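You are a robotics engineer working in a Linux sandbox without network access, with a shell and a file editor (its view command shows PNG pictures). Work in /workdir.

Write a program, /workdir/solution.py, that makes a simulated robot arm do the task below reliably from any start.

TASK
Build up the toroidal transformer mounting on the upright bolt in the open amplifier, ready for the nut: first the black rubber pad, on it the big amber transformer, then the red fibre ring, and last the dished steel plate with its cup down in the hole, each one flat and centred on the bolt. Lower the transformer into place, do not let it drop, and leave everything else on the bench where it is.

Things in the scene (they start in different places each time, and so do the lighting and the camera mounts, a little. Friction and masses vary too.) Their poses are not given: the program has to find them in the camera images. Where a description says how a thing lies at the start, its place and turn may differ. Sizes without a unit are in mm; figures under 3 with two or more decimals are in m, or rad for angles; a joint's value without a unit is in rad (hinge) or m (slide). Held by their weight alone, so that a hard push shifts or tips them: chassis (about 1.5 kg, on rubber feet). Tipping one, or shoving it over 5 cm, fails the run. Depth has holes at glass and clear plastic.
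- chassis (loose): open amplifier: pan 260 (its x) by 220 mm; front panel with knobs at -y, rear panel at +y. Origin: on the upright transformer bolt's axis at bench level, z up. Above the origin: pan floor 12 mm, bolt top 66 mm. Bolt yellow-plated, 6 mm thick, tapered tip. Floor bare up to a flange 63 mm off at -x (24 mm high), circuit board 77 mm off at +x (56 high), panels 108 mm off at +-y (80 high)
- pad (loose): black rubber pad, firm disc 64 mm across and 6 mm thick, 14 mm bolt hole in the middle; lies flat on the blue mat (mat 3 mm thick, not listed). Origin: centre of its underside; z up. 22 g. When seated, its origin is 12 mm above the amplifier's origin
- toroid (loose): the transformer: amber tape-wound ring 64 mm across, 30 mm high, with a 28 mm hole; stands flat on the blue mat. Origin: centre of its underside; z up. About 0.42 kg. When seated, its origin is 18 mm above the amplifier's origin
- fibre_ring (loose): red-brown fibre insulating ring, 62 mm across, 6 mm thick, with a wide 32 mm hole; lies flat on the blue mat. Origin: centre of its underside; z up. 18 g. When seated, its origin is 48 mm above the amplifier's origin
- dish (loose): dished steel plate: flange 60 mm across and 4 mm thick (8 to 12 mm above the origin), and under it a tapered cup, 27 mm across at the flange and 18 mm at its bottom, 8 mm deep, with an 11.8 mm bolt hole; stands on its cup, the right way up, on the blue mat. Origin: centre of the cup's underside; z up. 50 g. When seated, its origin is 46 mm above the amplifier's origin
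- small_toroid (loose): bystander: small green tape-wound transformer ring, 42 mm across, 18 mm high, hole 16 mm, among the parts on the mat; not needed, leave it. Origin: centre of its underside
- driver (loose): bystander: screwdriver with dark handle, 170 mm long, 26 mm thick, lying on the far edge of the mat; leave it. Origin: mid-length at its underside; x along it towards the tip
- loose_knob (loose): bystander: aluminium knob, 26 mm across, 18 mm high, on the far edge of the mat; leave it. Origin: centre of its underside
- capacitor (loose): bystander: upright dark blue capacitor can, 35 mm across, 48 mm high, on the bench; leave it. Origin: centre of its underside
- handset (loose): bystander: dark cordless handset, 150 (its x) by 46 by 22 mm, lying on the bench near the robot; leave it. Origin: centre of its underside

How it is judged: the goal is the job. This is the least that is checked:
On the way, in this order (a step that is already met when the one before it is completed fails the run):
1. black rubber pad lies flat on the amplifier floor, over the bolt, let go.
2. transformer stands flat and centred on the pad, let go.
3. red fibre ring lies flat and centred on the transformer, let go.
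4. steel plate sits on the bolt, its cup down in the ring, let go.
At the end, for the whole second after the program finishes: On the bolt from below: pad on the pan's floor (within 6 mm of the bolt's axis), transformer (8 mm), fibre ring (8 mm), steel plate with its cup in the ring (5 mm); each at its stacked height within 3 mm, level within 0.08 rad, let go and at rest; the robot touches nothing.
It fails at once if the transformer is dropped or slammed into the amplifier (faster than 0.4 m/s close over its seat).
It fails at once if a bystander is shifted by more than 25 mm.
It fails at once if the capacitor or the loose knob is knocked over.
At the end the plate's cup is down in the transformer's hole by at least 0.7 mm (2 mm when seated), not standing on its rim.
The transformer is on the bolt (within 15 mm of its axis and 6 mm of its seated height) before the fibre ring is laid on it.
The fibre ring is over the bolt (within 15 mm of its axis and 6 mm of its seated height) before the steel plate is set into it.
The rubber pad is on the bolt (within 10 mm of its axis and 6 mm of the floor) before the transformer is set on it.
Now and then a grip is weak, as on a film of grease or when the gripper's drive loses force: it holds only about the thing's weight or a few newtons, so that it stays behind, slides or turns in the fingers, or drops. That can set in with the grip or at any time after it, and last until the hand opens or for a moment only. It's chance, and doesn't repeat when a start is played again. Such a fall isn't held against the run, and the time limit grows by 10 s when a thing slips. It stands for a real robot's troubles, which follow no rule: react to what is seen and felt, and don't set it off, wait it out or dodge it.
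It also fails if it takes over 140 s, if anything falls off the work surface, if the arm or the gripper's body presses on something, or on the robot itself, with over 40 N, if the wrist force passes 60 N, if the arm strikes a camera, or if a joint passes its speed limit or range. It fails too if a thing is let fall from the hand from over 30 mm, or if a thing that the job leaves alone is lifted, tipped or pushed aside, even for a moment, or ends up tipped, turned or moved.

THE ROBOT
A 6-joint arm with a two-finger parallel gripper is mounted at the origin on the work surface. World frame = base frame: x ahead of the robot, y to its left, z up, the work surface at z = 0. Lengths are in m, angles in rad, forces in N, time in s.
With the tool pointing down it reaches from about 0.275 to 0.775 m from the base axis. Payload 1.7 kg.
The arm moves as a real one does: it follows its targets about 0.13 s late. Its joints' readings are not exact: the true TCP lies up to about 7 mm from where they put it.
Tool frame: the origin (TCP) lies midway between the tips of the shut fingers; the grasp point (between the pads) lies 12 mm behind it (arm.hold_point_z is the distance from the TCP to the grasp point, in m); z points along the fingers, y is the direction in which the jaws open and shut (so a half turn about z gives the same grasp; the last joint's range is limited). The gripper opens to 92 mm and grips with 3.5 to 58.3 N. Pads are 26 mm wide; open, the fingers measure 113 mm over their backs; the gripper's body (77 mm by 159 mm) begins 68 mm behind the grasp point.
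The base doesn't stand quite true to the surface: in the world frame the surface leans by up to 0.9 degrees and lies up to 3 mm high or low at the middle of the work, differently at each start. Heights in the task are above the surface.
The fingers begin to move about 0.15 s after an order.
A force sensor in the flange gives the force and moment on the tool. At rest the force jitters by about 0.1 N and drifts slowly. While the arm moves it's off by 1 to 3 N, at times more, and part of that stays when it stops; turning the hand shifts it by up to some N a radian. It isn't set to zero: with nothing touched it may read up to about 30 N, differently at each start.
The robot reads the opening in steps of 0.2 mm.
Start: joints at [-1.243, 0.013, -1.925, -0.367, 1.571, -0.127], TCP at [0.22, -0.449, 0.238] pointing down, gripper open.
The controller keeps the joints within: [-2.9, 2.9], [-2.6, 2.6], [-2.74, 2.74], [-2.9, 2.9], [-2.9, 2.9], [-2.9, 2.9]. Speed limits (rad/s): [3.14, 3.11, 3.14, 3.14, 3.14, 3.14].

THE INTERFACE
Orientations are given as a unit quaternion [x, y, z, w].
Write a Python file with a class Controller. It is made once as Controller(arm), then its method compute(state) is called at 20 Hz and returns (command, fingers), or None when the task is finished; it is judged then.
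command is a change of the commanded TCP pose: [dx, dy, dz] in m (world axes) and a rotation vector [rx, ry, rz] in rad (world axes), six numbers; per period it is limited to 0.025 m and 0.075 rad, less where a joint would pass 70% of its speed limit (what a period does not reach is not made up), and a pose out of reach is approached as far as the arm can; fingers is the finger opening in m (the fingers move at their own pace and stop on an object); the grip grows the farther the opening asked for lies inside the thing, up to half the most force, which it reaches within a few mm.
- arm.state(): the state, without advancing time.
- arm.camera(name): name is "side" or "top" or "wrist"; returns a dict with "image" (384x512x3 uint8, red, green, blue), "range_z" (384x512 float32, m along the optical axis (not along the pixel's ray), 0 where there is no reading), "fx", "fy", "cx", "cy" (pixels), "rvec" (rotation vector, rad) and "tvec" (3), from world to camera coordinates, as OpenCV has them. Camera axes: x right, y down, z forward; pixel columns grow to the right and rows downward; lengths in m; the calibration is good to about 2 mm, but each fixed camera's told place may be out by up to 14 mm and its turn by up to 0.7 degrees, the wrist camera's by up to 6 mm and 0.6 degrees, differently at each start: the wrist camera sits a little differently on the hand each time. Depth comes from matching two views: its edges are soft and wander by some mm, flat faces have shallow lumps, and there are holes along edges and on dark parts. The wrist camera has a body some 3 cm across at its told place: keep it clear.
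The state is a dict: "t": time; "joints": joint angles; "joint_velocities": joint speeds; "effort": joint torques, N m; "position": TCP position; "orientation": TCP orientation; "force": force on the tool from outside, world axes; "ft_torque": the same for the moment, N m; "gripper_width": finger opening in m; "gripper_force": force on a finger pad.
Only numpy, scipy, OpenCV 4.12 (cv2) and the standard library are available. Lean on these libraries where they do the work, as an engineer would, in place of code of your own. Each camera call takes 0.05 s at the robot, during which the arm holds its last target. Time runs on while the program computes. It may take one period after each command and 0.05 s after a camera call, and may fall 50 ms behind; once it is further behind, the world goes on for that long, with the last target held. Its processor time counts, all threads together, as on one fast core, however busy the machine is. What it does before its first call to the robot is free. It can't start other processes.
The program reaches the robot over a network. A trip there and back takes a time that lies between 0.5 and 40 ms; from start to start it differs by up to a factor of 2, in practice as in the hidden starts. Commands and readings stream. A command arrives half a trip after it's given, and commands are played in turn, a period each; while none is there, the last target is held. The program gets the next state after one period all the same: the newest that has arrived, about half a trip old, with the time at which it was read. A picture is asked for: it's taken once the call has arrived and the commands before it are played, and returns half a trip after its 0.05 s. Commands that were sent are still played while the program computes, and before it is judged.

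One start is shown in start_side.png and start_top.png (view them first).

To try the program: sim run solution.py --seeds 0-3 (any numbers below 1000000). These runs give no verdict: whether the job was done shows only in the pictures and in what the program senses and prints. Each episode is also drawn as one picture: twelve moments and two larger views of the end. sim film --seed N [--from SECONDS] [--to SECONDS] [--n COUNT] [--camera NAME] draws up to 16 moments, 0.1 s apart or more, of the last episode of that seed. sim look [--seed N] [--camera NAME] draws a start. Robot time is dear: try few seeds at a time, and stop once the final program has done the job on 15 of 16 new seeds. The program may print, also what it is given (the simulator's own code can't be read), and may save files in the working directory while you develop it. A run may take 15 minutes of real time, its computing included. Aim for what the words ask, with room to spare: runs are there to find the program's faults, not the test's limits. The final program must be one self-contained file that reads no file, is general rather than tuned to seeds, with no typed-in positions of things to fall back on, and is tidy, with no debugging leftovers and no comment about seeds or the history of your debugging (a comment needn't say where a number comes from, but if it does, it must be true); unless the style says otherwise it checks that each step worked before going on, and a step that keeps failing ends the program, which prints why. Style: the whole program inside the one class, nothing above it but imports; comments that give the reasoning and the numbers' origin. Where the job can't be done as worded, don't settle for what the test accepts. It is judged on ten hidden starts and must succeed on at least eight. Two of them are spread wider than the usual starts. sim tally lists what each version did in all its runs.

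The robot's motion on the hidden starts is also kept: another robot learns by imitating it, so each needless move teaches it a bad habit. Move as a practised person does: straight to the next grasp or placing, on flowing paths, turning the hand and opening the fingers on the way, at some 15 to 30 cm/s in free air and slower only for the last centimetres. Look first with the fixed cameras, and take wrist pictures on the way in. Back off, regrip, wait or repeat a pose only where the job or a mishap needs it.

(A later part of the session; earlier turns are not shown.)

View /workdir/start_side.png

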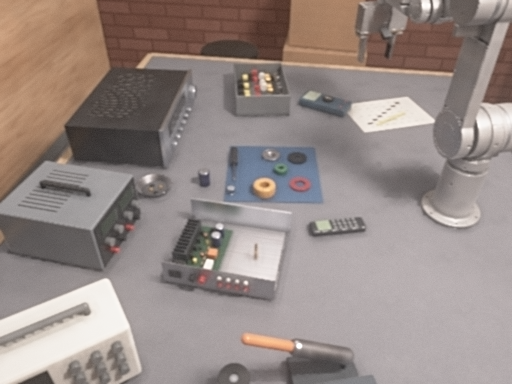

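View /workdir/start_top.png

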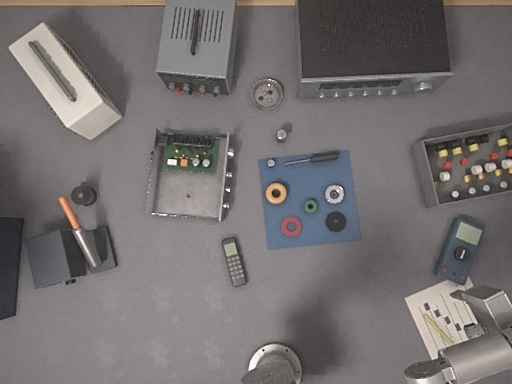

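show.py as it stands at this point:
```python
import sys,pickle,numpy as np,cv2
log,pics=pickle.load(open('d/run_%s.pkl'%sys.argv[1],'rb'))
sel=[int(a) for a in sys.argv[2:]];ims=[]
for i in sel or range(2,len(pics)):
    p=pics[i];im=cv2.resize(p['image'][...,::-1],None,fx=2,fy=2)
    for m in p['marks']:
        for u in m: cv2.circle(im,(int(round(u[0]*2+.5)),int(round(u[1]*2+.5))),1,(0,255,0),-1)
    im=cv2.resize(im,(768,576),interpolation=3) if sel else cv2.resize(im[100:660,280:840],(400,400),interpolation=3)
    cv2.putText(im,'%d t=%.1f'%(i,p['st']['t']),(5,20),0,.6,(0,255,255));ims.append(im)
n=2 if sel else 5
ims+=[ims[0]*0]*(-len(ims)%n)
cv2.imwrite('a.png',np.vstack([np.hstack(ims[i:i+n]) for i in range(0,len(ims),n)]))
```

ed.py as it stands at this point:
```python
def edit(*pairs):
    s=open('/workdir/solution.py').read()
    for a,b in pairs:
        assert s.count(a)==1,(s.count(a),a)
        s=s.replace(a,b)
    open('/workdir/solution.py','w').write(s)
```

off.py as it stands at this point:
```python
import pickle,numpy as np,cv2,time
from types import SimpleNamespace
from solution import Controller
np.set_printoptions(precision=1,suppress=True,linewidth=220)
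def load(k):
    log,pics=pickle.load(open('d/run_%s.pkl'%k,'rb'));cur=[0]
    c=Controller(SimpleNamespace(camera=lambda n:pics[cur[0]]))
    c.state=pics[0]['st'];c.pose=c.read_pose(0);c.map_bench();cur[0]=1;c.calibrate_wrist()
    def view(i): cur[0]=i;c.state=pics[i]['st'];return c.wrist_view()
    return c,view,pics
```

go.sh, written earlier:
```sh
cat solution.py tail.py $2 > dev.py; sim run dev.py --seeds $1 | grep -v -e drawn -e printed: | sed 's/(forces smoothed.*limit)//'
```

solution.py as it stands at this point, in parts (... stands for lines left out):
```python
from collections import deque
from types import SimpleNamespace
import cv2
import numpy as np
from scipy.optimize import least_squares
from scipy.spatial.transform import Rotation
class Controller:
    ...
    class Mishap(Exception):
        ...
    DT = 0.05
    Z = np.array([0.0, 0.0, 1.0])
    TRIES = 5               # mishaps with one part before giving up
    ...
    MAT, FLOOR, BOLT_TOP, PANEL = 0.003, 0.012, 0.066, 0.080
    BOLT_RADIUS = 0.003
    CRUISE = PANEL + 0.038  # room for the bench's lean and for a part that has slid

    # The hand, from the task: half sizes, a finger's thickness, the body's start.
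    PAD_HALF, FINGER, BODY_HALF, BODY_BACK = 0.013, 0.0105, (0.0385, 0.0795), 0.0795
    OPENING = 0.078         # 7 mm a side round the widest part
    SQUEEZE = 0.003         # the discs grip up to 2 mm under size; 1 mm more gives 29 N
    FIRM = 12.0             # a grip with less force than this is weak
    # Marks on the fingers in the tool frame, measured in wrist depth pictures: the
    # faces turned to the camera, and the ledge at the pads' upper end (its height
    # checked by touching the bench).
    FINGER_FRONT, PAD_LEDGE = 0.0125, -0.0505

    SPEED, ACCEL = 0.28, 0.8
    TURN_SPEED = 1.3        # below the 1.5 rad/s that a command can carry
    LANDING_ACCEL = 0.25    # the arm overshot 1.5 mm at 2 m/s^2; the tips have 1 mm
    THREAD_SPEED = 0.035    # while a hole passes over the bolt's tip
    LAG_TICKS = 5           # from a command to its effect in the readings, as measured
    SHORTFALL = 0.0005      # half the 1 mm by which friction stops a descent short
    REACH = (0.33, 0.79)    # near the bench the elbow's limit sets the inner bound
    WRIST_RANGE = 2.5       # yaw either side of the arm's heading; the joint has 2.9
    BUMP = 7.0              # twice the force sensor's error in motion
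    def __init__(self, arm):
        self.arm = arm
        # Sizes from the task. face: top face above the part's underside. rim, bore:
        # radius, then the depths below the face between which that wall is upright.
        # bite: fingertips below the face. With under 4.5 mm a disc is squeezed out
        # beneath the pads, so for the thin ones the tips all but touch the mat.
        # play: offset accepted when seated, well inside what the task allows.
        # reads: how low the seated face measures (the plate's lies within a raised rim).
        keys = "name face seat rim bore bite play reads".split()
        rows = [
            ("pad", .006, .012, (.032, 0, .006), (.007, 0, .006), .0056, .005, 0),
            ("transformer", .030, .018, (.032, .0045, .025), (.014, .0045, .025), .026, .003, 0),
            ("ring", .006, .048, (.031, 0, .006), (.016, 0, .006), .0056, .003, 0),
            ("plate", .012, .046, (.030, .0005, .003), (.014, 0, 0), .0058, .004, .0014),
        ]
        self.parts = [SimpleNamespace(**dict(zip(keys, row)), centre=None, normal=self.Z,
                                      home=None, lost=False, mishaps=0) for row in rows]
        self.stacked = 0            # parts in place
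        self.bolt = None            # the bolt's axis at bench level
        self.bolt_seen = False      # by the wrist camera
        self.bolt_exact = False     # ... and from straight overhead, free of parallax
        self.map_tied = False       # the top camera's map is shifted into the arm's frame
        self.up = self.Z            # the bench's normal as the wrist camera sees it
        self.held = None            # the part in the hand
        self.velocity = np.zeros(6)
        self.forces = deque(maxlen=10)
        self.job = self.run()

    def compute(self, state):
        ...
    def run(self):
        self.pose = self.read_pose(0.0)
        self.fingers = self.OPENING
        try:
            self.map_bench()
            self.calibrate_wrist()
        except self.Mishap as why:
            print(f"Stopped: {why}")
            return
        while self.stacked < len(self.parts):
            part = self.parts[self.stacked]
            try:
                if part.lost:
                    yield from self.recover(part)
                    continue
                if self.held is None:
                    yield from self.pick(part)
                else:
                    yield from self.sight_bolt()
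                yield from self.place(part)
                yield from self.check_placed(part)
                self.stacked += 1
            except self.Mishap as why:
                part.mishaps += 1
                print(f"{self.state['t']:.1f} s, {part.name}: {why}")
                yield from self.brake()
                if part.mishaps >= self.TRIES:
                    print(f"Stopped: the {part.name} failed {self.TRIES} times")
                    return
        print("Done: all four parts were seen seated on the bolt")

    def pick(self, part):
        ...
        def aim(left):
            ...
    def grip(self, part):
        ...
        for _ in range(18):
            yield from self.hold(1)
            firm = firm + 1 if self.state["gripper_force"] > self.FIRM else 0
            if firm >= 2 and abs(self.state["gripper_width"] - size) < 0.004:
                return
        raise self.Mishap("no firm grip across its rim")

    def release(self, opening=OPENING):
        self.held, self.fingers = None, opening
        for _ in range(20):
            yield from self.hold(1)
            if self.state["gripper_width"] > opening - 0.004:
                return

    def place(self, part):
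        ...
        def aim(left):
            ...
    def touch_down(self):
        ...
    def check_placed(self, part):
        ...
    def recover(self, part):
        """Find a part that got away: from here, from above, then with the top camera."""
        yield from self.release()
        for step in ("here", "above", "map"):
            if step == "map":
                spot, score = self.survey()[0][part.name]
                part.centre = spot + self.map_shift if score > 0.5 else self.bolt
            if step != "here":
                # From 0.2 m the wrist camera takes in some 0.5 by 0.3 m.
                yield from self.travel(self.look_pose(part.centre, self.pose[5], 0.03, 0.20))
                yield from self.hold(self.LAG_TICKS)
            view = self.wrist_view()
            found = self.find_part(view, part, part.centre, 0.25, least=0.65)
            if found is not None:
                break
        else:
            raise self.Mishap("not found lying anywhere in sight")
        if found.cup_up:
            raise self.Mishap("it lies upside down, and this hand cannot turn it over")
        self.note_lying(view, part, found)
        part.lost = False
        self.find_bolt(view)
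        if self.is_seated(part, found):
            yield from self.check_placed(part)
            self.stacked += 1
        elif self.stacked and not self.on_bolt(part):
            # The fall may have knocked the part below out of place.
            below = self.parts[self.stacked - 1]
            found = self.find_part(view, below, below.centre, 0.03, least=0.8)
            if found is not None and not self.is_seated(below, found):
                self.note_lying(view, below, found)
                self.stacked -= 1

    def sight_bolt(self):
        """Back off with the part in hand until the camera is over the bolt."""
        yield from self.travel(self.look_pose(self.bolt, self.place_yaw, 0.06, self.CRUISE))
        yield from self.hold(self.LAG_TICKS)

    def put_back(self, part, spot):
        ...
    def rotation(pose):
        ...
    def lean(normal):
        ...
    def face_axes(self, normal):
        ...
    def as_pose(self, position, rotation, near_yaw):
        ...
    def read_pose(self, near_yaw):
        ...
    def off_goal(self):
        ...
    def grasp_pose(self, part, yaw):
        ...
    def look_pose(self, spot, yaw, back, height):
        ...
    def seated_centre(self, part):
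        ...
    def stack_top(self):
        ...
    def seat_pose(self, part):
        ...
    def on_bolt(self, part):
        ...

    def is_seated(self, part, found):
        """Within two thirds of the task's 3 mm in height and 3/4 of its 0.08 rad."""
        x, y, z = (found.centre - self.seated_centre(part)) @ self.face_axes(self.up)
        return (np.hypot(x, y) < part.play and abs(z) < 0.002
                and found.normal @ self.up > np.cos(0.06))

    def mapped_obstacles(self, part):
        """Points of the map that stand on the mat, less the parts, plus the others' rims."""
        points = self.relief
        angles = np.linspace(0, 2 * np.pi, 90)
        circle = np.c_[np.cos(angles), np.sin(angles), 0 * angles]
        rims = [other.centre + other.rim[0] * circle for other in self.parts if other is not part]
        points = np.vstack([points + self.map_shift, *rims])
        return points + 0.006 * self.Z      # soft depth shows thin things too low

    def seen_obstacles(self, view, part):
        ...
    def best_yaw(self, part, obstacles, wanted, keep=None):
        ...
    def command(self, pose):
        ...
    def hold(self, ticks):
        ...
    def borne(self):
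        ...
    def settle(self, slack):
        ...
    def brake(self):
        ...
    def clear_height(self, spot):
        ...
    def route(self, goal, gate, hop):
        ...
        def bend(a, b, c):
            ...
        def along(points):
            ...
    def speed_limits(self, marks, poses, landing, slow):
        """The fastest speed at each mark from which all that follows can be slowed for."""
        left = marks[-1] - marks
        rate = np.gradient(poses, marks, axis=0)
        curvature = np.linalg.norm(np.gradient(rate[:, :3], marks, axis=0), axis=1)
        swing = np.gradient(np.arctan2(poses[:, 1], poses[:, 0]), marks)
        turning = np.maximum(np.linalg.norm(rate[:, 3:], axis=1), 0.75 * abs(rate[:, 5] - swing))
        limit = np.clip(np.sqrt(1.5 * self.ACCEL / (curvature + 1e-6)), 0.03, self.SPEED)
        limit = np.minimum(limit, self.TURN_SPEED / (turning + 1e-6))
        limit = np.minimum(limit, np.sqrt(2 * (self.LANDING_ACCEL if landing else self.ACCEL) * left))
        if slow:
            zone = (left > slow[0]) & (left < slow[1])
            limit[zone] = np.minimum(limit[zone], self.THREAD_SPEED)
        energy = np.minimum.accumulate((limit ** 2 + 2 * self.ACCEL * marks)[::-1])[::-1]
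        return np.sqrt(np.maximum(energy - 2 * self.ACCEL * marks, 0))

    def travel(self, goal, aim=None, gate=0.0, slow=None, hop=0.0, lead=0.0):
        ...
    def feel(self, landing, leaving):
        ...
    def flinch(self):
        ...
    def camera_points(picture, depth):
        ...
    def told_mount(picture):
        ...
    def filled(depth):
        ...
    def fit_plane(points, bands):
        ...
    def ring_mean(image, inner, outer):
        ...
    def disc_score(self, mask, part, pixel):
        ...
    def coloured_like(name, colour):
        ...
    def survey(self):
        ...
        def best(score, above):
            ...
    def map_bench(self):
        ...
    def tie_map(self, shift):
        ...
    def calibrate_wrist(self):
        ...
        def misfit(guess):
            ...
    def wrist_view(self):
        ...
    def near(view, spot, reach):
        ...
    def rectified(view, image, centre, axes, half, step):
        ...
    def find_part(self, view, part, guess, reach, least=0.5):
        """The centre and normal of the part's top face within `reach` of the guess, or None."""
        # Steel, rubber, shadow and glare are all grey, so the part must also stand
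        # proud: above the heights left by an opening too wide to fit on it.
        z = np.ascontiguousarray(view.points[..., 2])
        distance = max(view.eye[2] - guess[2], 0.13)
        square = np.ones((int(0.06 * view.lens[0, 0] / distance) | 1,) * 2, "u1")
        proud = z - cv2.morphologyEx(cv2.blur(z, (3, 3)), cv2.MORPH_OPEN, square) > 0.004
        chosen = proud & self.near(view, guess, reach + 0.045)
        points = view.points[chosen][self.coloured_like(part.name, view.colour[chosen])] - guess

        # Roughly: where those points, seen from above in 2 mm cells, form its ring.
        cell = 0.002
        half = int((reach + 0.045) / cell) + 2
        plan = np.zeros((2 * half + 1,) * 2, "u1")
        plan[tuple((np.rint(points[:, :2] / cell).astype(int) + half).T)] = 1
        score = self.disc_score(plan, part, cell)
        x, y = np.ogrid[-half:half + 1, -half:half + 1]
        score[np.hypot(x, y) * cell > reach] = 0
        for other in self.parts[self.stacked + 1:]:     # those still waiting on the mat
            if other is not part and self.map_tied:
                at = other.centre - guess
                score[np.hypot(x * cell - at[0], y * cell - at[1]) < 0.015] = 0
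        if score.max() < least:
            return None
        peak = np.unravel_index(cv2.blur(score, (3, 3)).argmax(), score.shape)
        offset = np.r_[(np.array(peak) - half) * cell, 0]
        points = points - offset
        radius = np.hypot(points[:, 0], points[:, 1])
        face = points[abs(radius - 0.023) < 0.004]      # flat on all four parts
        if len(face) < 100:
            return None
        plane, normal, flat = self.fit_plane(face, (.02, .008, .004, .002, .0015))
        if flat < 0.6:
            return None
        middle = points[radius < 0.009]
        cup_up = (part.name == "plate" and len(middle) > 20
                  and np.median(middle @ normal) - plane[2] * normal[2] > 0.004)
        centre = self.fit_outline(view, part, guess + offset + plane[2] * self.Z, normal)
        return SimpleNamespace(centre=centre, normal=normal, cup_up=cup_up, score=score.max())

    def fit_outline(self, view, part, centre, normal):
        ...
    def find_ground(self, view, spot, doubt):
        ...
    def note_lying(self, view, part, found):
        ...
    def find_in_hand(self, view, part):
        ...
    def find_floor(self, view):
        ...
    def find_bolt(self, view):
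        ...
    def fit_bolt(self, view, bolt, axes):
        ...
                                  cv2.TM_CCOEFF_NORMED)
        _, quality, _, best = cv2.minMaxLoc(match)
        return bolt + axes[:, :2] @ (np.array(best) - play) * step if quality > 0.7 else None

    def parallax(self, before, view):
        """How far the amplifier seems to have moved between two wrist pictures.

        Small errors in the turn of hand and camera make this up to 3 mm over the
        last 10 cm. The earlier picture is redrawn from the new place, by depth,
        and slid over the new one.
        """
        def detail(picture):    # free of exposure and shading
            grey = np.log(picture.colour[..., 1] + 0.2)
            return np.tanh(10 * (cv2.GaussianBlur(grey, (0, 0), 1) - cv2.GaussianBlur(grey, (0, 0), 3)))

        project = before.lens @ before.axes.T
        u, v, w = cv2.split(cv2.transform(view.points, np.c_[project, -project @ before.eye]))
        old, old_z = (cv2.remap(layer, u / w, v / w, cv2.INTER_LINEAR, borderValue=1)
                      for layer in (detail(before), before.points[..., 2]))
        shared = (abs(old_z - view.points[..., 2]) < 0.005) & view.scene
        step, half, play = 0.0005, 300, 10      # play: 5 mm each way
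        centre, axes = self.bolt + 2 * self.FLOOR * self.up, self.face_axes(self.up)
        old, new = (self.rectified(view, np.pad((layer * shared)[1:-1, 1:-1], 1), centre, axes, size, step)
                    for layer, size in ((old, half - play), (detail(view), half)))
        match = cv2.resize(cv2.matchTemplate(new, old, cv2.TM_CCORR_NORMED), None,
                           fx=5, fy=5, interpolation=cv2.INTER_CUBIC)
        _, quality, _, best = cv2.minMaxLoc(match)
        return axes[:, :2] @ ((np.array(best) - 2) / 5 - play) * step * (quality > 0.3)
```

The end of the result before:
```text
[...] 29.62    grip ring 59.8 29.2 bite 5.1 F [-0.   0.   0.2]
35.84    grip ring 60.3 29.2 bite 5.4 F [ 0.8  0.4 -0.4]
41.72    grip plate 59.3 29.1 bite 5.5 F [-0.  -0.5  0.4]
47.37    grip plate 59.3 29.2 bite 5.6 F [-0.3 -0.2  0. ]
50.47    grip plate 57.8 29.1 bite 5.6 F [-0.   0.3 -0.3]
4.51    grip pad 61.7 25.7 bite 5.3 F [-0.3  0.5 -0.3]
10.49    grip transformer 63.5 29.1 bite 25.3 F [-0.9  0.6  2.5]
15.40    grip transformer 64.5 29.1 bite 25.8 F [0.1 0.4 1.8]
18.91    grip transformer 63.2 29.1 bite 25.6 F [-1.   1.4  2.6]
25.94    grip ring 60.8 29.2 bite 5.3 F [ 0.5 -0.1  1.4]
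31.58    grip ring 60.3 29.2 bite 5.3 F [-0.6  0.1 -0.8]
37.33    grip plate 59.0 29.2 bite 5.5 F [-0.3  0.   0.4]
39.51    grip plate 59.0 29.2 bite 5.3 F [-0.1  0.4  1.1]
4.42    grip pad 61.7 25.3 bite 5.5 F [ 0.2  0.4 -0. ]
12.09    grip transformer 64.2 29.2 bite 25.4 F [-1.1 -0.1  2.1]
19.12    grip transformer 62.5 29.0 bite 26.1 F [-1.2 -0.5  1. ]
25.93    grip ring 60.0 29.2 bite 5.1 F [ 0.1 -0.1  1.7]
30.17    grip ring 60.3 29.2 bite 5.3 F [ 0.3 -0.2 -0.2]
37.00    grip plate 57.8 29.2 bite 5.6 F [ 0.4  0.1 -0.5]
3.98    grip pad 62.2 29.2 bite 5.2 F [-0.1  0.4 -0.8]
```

```bash
cd /workdir; tail -12 d/run_29392.txt | head -7; python3 show.py 29392 5 6; cp a.png b.png; tail -9 d/run_85280.txt; n=$(grep -o '#[0-9]*' d/run_85280.txt | tail -1 | tr -d '#'); python3 show.py 85280 $((n-4)) $n; python3 -c "
import cv2,numpy as np;cv2.imwrite('a.png',np.vstack([cv2.imread('b.png'),cv2.imread('a.png')]))"
```

View /workdir/a.png

```text
9.70 survey {'pad': 0.34, 'transformer': 1.32, 'ring': 1.46, 'plate': 1.49, 'bolt': 0.0}
10.23 #13 pad NONE 0.4
10.62    release miss [ 0.1 -0.3  0.4] F [ 0.  -0.2 -0.1]
10.67 #14 pad NONE 0.4
11.05 #15 pad NONE 0.39
11.05 survey {'pad': 0.41, 'transformer': 1.32, 'ring': 1.45, 'plate': 1.48, 'bolt': 0.0}
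11.57 #17 pad NONE 0.42
39.99    release miss [ 1.5 -2.5 44.9] F [-0.6  0.6 -0. ]
40.04 #27 plate NONE 0.53
41.29 #28 plate 0.92 at [567.4 196.8  13.3] d [ 26.9 -74.  -78.6] tool [-12.6  66.7 183. ] n [-0.  -0.4] edge [ 0.9 -0. ]
41.68    release miss [ 0.1 -0.2  0.3] F [ 0.1 -0.1  0.5]
41.73 #29 plate 0.85 at [567.3 196.8  13.3] d [ 26.8 -74.  -78.6] tool [-13.3  66.2 183.9] n [-0.  -0.2] edge [-1.2  0. ]
42.12    release miss [ 0.2 -0.2  0.6] F [0.3 0.3 0.3]
42.17 #30 plate 0.92 at [567.  196.8  13.2] d [ 26.5 -74.  -78.7] tool [-13.4  65.8 184.1] n [ 0.2 -0.1] edge [-1.5  0. ]
42.58    release miss [ 0.1 -0.2  0.6] F [0.4 0.1 0.5]
42.62 #31 plate 0.84 at [567.  196.5  13.3] d [ 26.5 -74.3 -78.6] tool [-13.5  66.  183.8] n [ 0.1 -0.1] edge [-1.5 -0.3]
```

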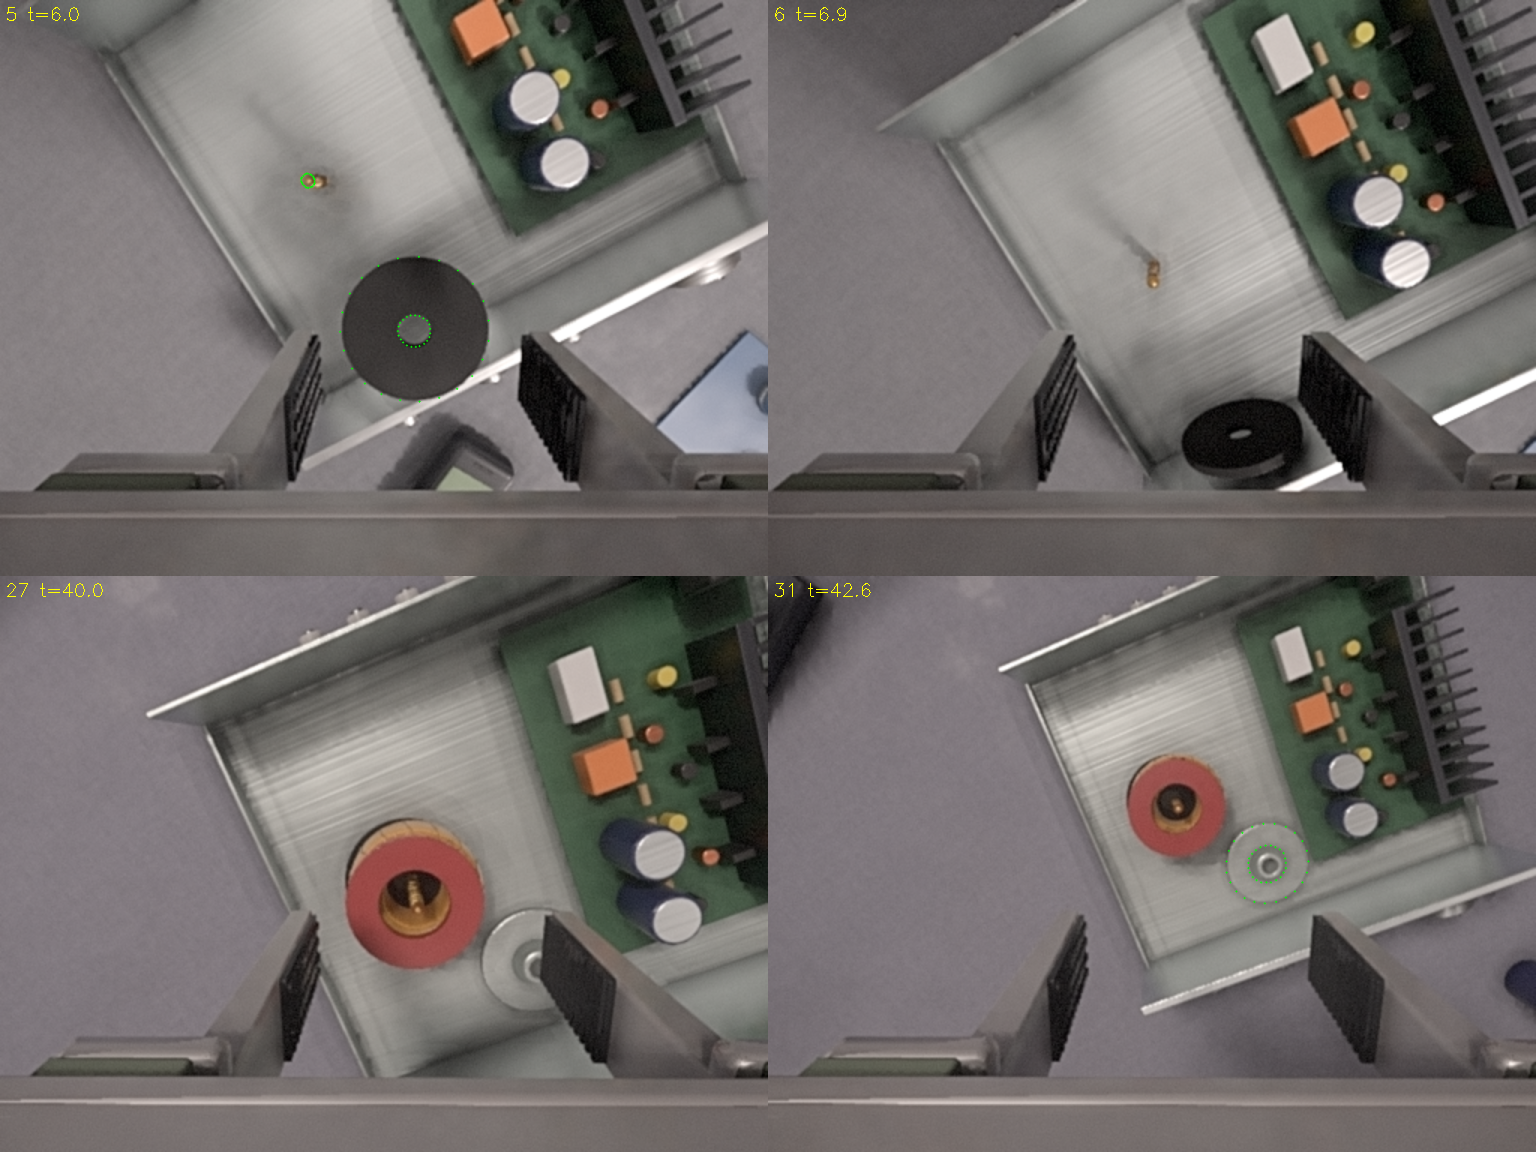

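```bash
cd /workdir; python3 - <<'E'
from ed import edit
s=open('solution.py').read()
def between(a,b): return s[s.index(a):s.index(b)]
edit(
('.0056, .005, 0)','.0056, .0055, 0)'),
('accepted when seated, well inside what the task allows.','accepted when seated. The bolt itself centres pad and plate; the\n        # other two must be centred well enough for the plate\'s cup to enter.'),
('1 mm more gives 29 N','1 mm more gives 25 N'),
('make this up to 3 mm over','make this 1 to 2 mm over'),
(', cup_up=cup_up, score=score.max())',', cup_up=cup_up)'),
(between('    def release','    def place'),'''    def release(self):
        self.held, self.fingers = None, self.OPENING
        for _ in range(20):
            yield from self.hold(1)
            if self.state["gripper_width"] > self.OPENING - 0.004:
                break
        # A move that the controller cut short leaves its target off from ours.
        if np.linalg.norm(self.state["position"] - self.pose[:3]) > 0.004:
            self.pose = self.read_pose(self.pose[5])

'''),
(between('        """Within two thirds','    def mapped_obs'),'''        """Inside the task's 0.08 rad and 3 mm; 1.3 mm too high would lift the cup out."""
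        x, y, z = (found.centre - self.seated_centre(part)) @ self.face_axes(self.up)
        return (np.hypot(x, y) < part.play and -0.002 < z + part.reads < 0.0013
                and found.normal @ self.up > np.cos(0.06))

'''),
('"""Points of the map that stand on the mat, less the parts, plus the others\' rims."""','"""All that stands up in the top camera\'s map, and the other parts\' rims."""'),
('''        points = self.relief
''',''),('np.vstack([points + self.map_shift','np.vstack([self.relief + self.map_shift'),
('''        if found.cup_up:
''','''        if found.cup_up:
            part.mishaps = self.TRIES       # trying again cannot help
'''),
('''print(f"Stopped: the {part.name} failed {self.TRIES} times")''','''print(f"Stopped: the {part.name} cannot be placed ({why})")'''),
('"not found lying anywhere in sight"','"not found: it is out of sight or stands on edge"'),
('''            if found is not None and not self.is_seated(below, found):''','''            # The pad cannot leave its place; 2 mm more allows for the slanting view.
            if (self.stacked > 1 and found is not None
                    and np.linalg.norm(found.centre - below.centre) > below.play + 0.002):'''),
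('''self.CRUISE))
        yield from self.hold(self.LAG_TICKS)
''','''self.CRUISE))
        self.held.centre = self.pose[:3].copy()
        yield from self.hold(self.LAG_TICKS)
'''),
('''        limit = np.minimum(limit, self.TURN''','''        # Folded up or stretched out, the joints turn fast for little way.
        limit = np.minimum(limit, np.interp(np.hypot(poses[:, 0], poses[:, 1]), (.33, .38, .70, .79),
                                            (.18, self.SPEED, self.SPEED, .16)))
        limit = np.minimum(limit, self.TURN'''),
)
E
cat > mis.py <<'E'
    def seat_pose(s,p):
        r=super().seat_pose(p)
        if p.mishaps==0 and p.name in('pad','plate'): r[0 if p.name=='pad' else 1]+=.007
        if p.mishaps==0 and p.name=='transformer': r[0]+=.006
        return r
    def find_in_hand(s,v,p):
        r=super().find_in_hand(v,p)
        if p.name=='ring' and p.mishaps==0: s.in_hand=np.zeros(3),np.array([1.,0,0]);return False
        return r
E
sh go.sh 15-16 mis.py
cat > sv.py <<'E'
    def run(s):
        s.pose=s.read_pose(0.);s.fingers=.09;s.map_bench();s.calibrate_wrist()
        print(s.txt[0][11:],'room',np.array([s.best_yaw(p,s.mapped_obstacles(p),.01)[1] for p in s.parts])*1000,'r',[int(1000*np.hypot(*q[:2])) for q in [p.centre for p in s.parts]+[s.bolt]])
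        yield from ()
E
sh go.sh 20-39 sv.py | grep -v -e peaks -e ran -e key
python3 - <<'E'
from off import *
import glob,os
ims=[]
for f in sorted(glob.glob('d/run*.pkl'),key=os.path.getmtime)[-20:]:
    c,v,pics=load(f[6:-4]);p=pics[0];im=p['image'][...,::-1].copy()
    K=np.array([[p['fx'],0,p['cx']],[0,p['fy'],p['cy']],[0,0,1]])
    for n,q in zip('ptrdb',[x.centre for x in c.parts]+[c.bolt+[0,0,.04]]):
        u=cv2.projectPoints(q[None],p['rvec'],p['tvec'],K,None)[0].ravel().round().astype(int);cv2.circle(im,tuple(u.tolist()),13,(0,255,255));cv2.putText(im,n,(u[0]+12,u[1]-6),0,.5,(0,255,255))
    ims.append(im[80:290,70:450])
cv2.imwrite('a.png',np.vstack([np.hstack(ims[i:i+4]) for i in range(0,20,4)]))
E
```

View /workdir/a.png

```text
seed 15: ran (71.68 s, 0.09 s of it while the program computed)
  peaks : {'wrist_N': 20.71, 'joint_speed': 0.37}
    7.6 s, pad: bumped into something with 15 N
    12.7 s, pad: it has turned in the fingers
    13.0 pad False [-53.5 331.9  -4.3] tilt 0.008 entry [6.3 0.7]
    14.60 grip force 8.7
    15.8 s, pad: the grip has gone weak
    16.1 pad False [-53.8 331.6  -4.4] tilt 0.009 entry [6.3 0.7]
    17.68 grip force 6.4
    18.8 s, pad: the grip has gone weak
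    19.2 pad False [-54.2 331.4  -4.4] tilt 0.007 entry [6.3 0.7]
    24.2 pad True [-1.  -2.   0.2] tilt 0.001 entry [ 0.5 -0.1]
    32.1 transformer False [ 6.3 -0.3 -0.1] tilt 0.001 entry [6.9 0. ]
    32.1 s, transformer: not seen flat and centred after letting go
    32.6 transformer False [ 6.  -0.3 -0.2] tilt 0.000 entry [6.9 0. ]
    34.44 grip force 1.6
    35.4 s, transformer: the grip has gone weak
    35.8 transformer False [ 4.7  1.4 -0.2] tilt 0.002 entry [6.9 0. ]
    38.7 transformer True [-0.6  0.8 -0. ] tilt 0.004 entry [6.9 0. ]
    52.2 s, ring: it has turned in the fingers
    52.5 ring False [-152.6  372.6  -39.6] tilt 0.009 entry [6.9 0. ]
    57.5 ring True [-0.2 -0.3  0.1] tilt 0.001 entry [ 1.  -0.2]
    66.2 plate False [-0.3  4.8 -1.5] tilt 0.002 entry [1.2 6.5]
    66.2 s, plate: not seen flat and centred after letting go
    66.7 plate False [-0.3  5.1 -1.3] tilt 0.003 entry [1.2 6.5]
    70.3 plate True [-0.  -0.3 -1.6] tilt 0.002 entry [1.2 6.5]
    Done: all four parts were seen seated on the bolt
    key 68688
seed 16: ran (53.18 s, 0.16 s of it while the program computed)
  peaks : {'wrist_N': 17.77, 'joint_speed': 0.32}
    6.6 s, pad: bumped into something with 10 N
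    10.4 pad True [-0.3  0.1  0.3] tilt 0.001 entry [ 0.9 -0.2]
    17.6 transformer False [ 5.5  0.2 -0.3] tilt 0.003 entry [ 6.7 -0.9]
    17.6 s, transformer: not seen flat and centred after letting go
    18.0 transformer False [ 5.5  0.  -0.2] tilt 0.002 entry [ 6.7 -0.9]
    20.9 transformer True [ 0.1 -0.  -0.1] tilt 0.003 entry [ 6.7 -0.9]
    35.3 s, ring: it has turned in the fingers
    35.6 ring False [ -44.2 -478.   -41.1] tilt 0.010 entry [ 6.7 -0.9]
    40.8 ring True [0.4 0.3 0. ] tilt 0.001 entry [ 0.7 -0.6]
    47.6 s, plate: bumped into something with 10 N
    51.7 plate True [-0.1 -1.  -1.3] tilt 0.009 entry [ 1.1 -0.2]
    Done: all four parts were seen seated on the bolt
    key 42656
2 run
20 run
```

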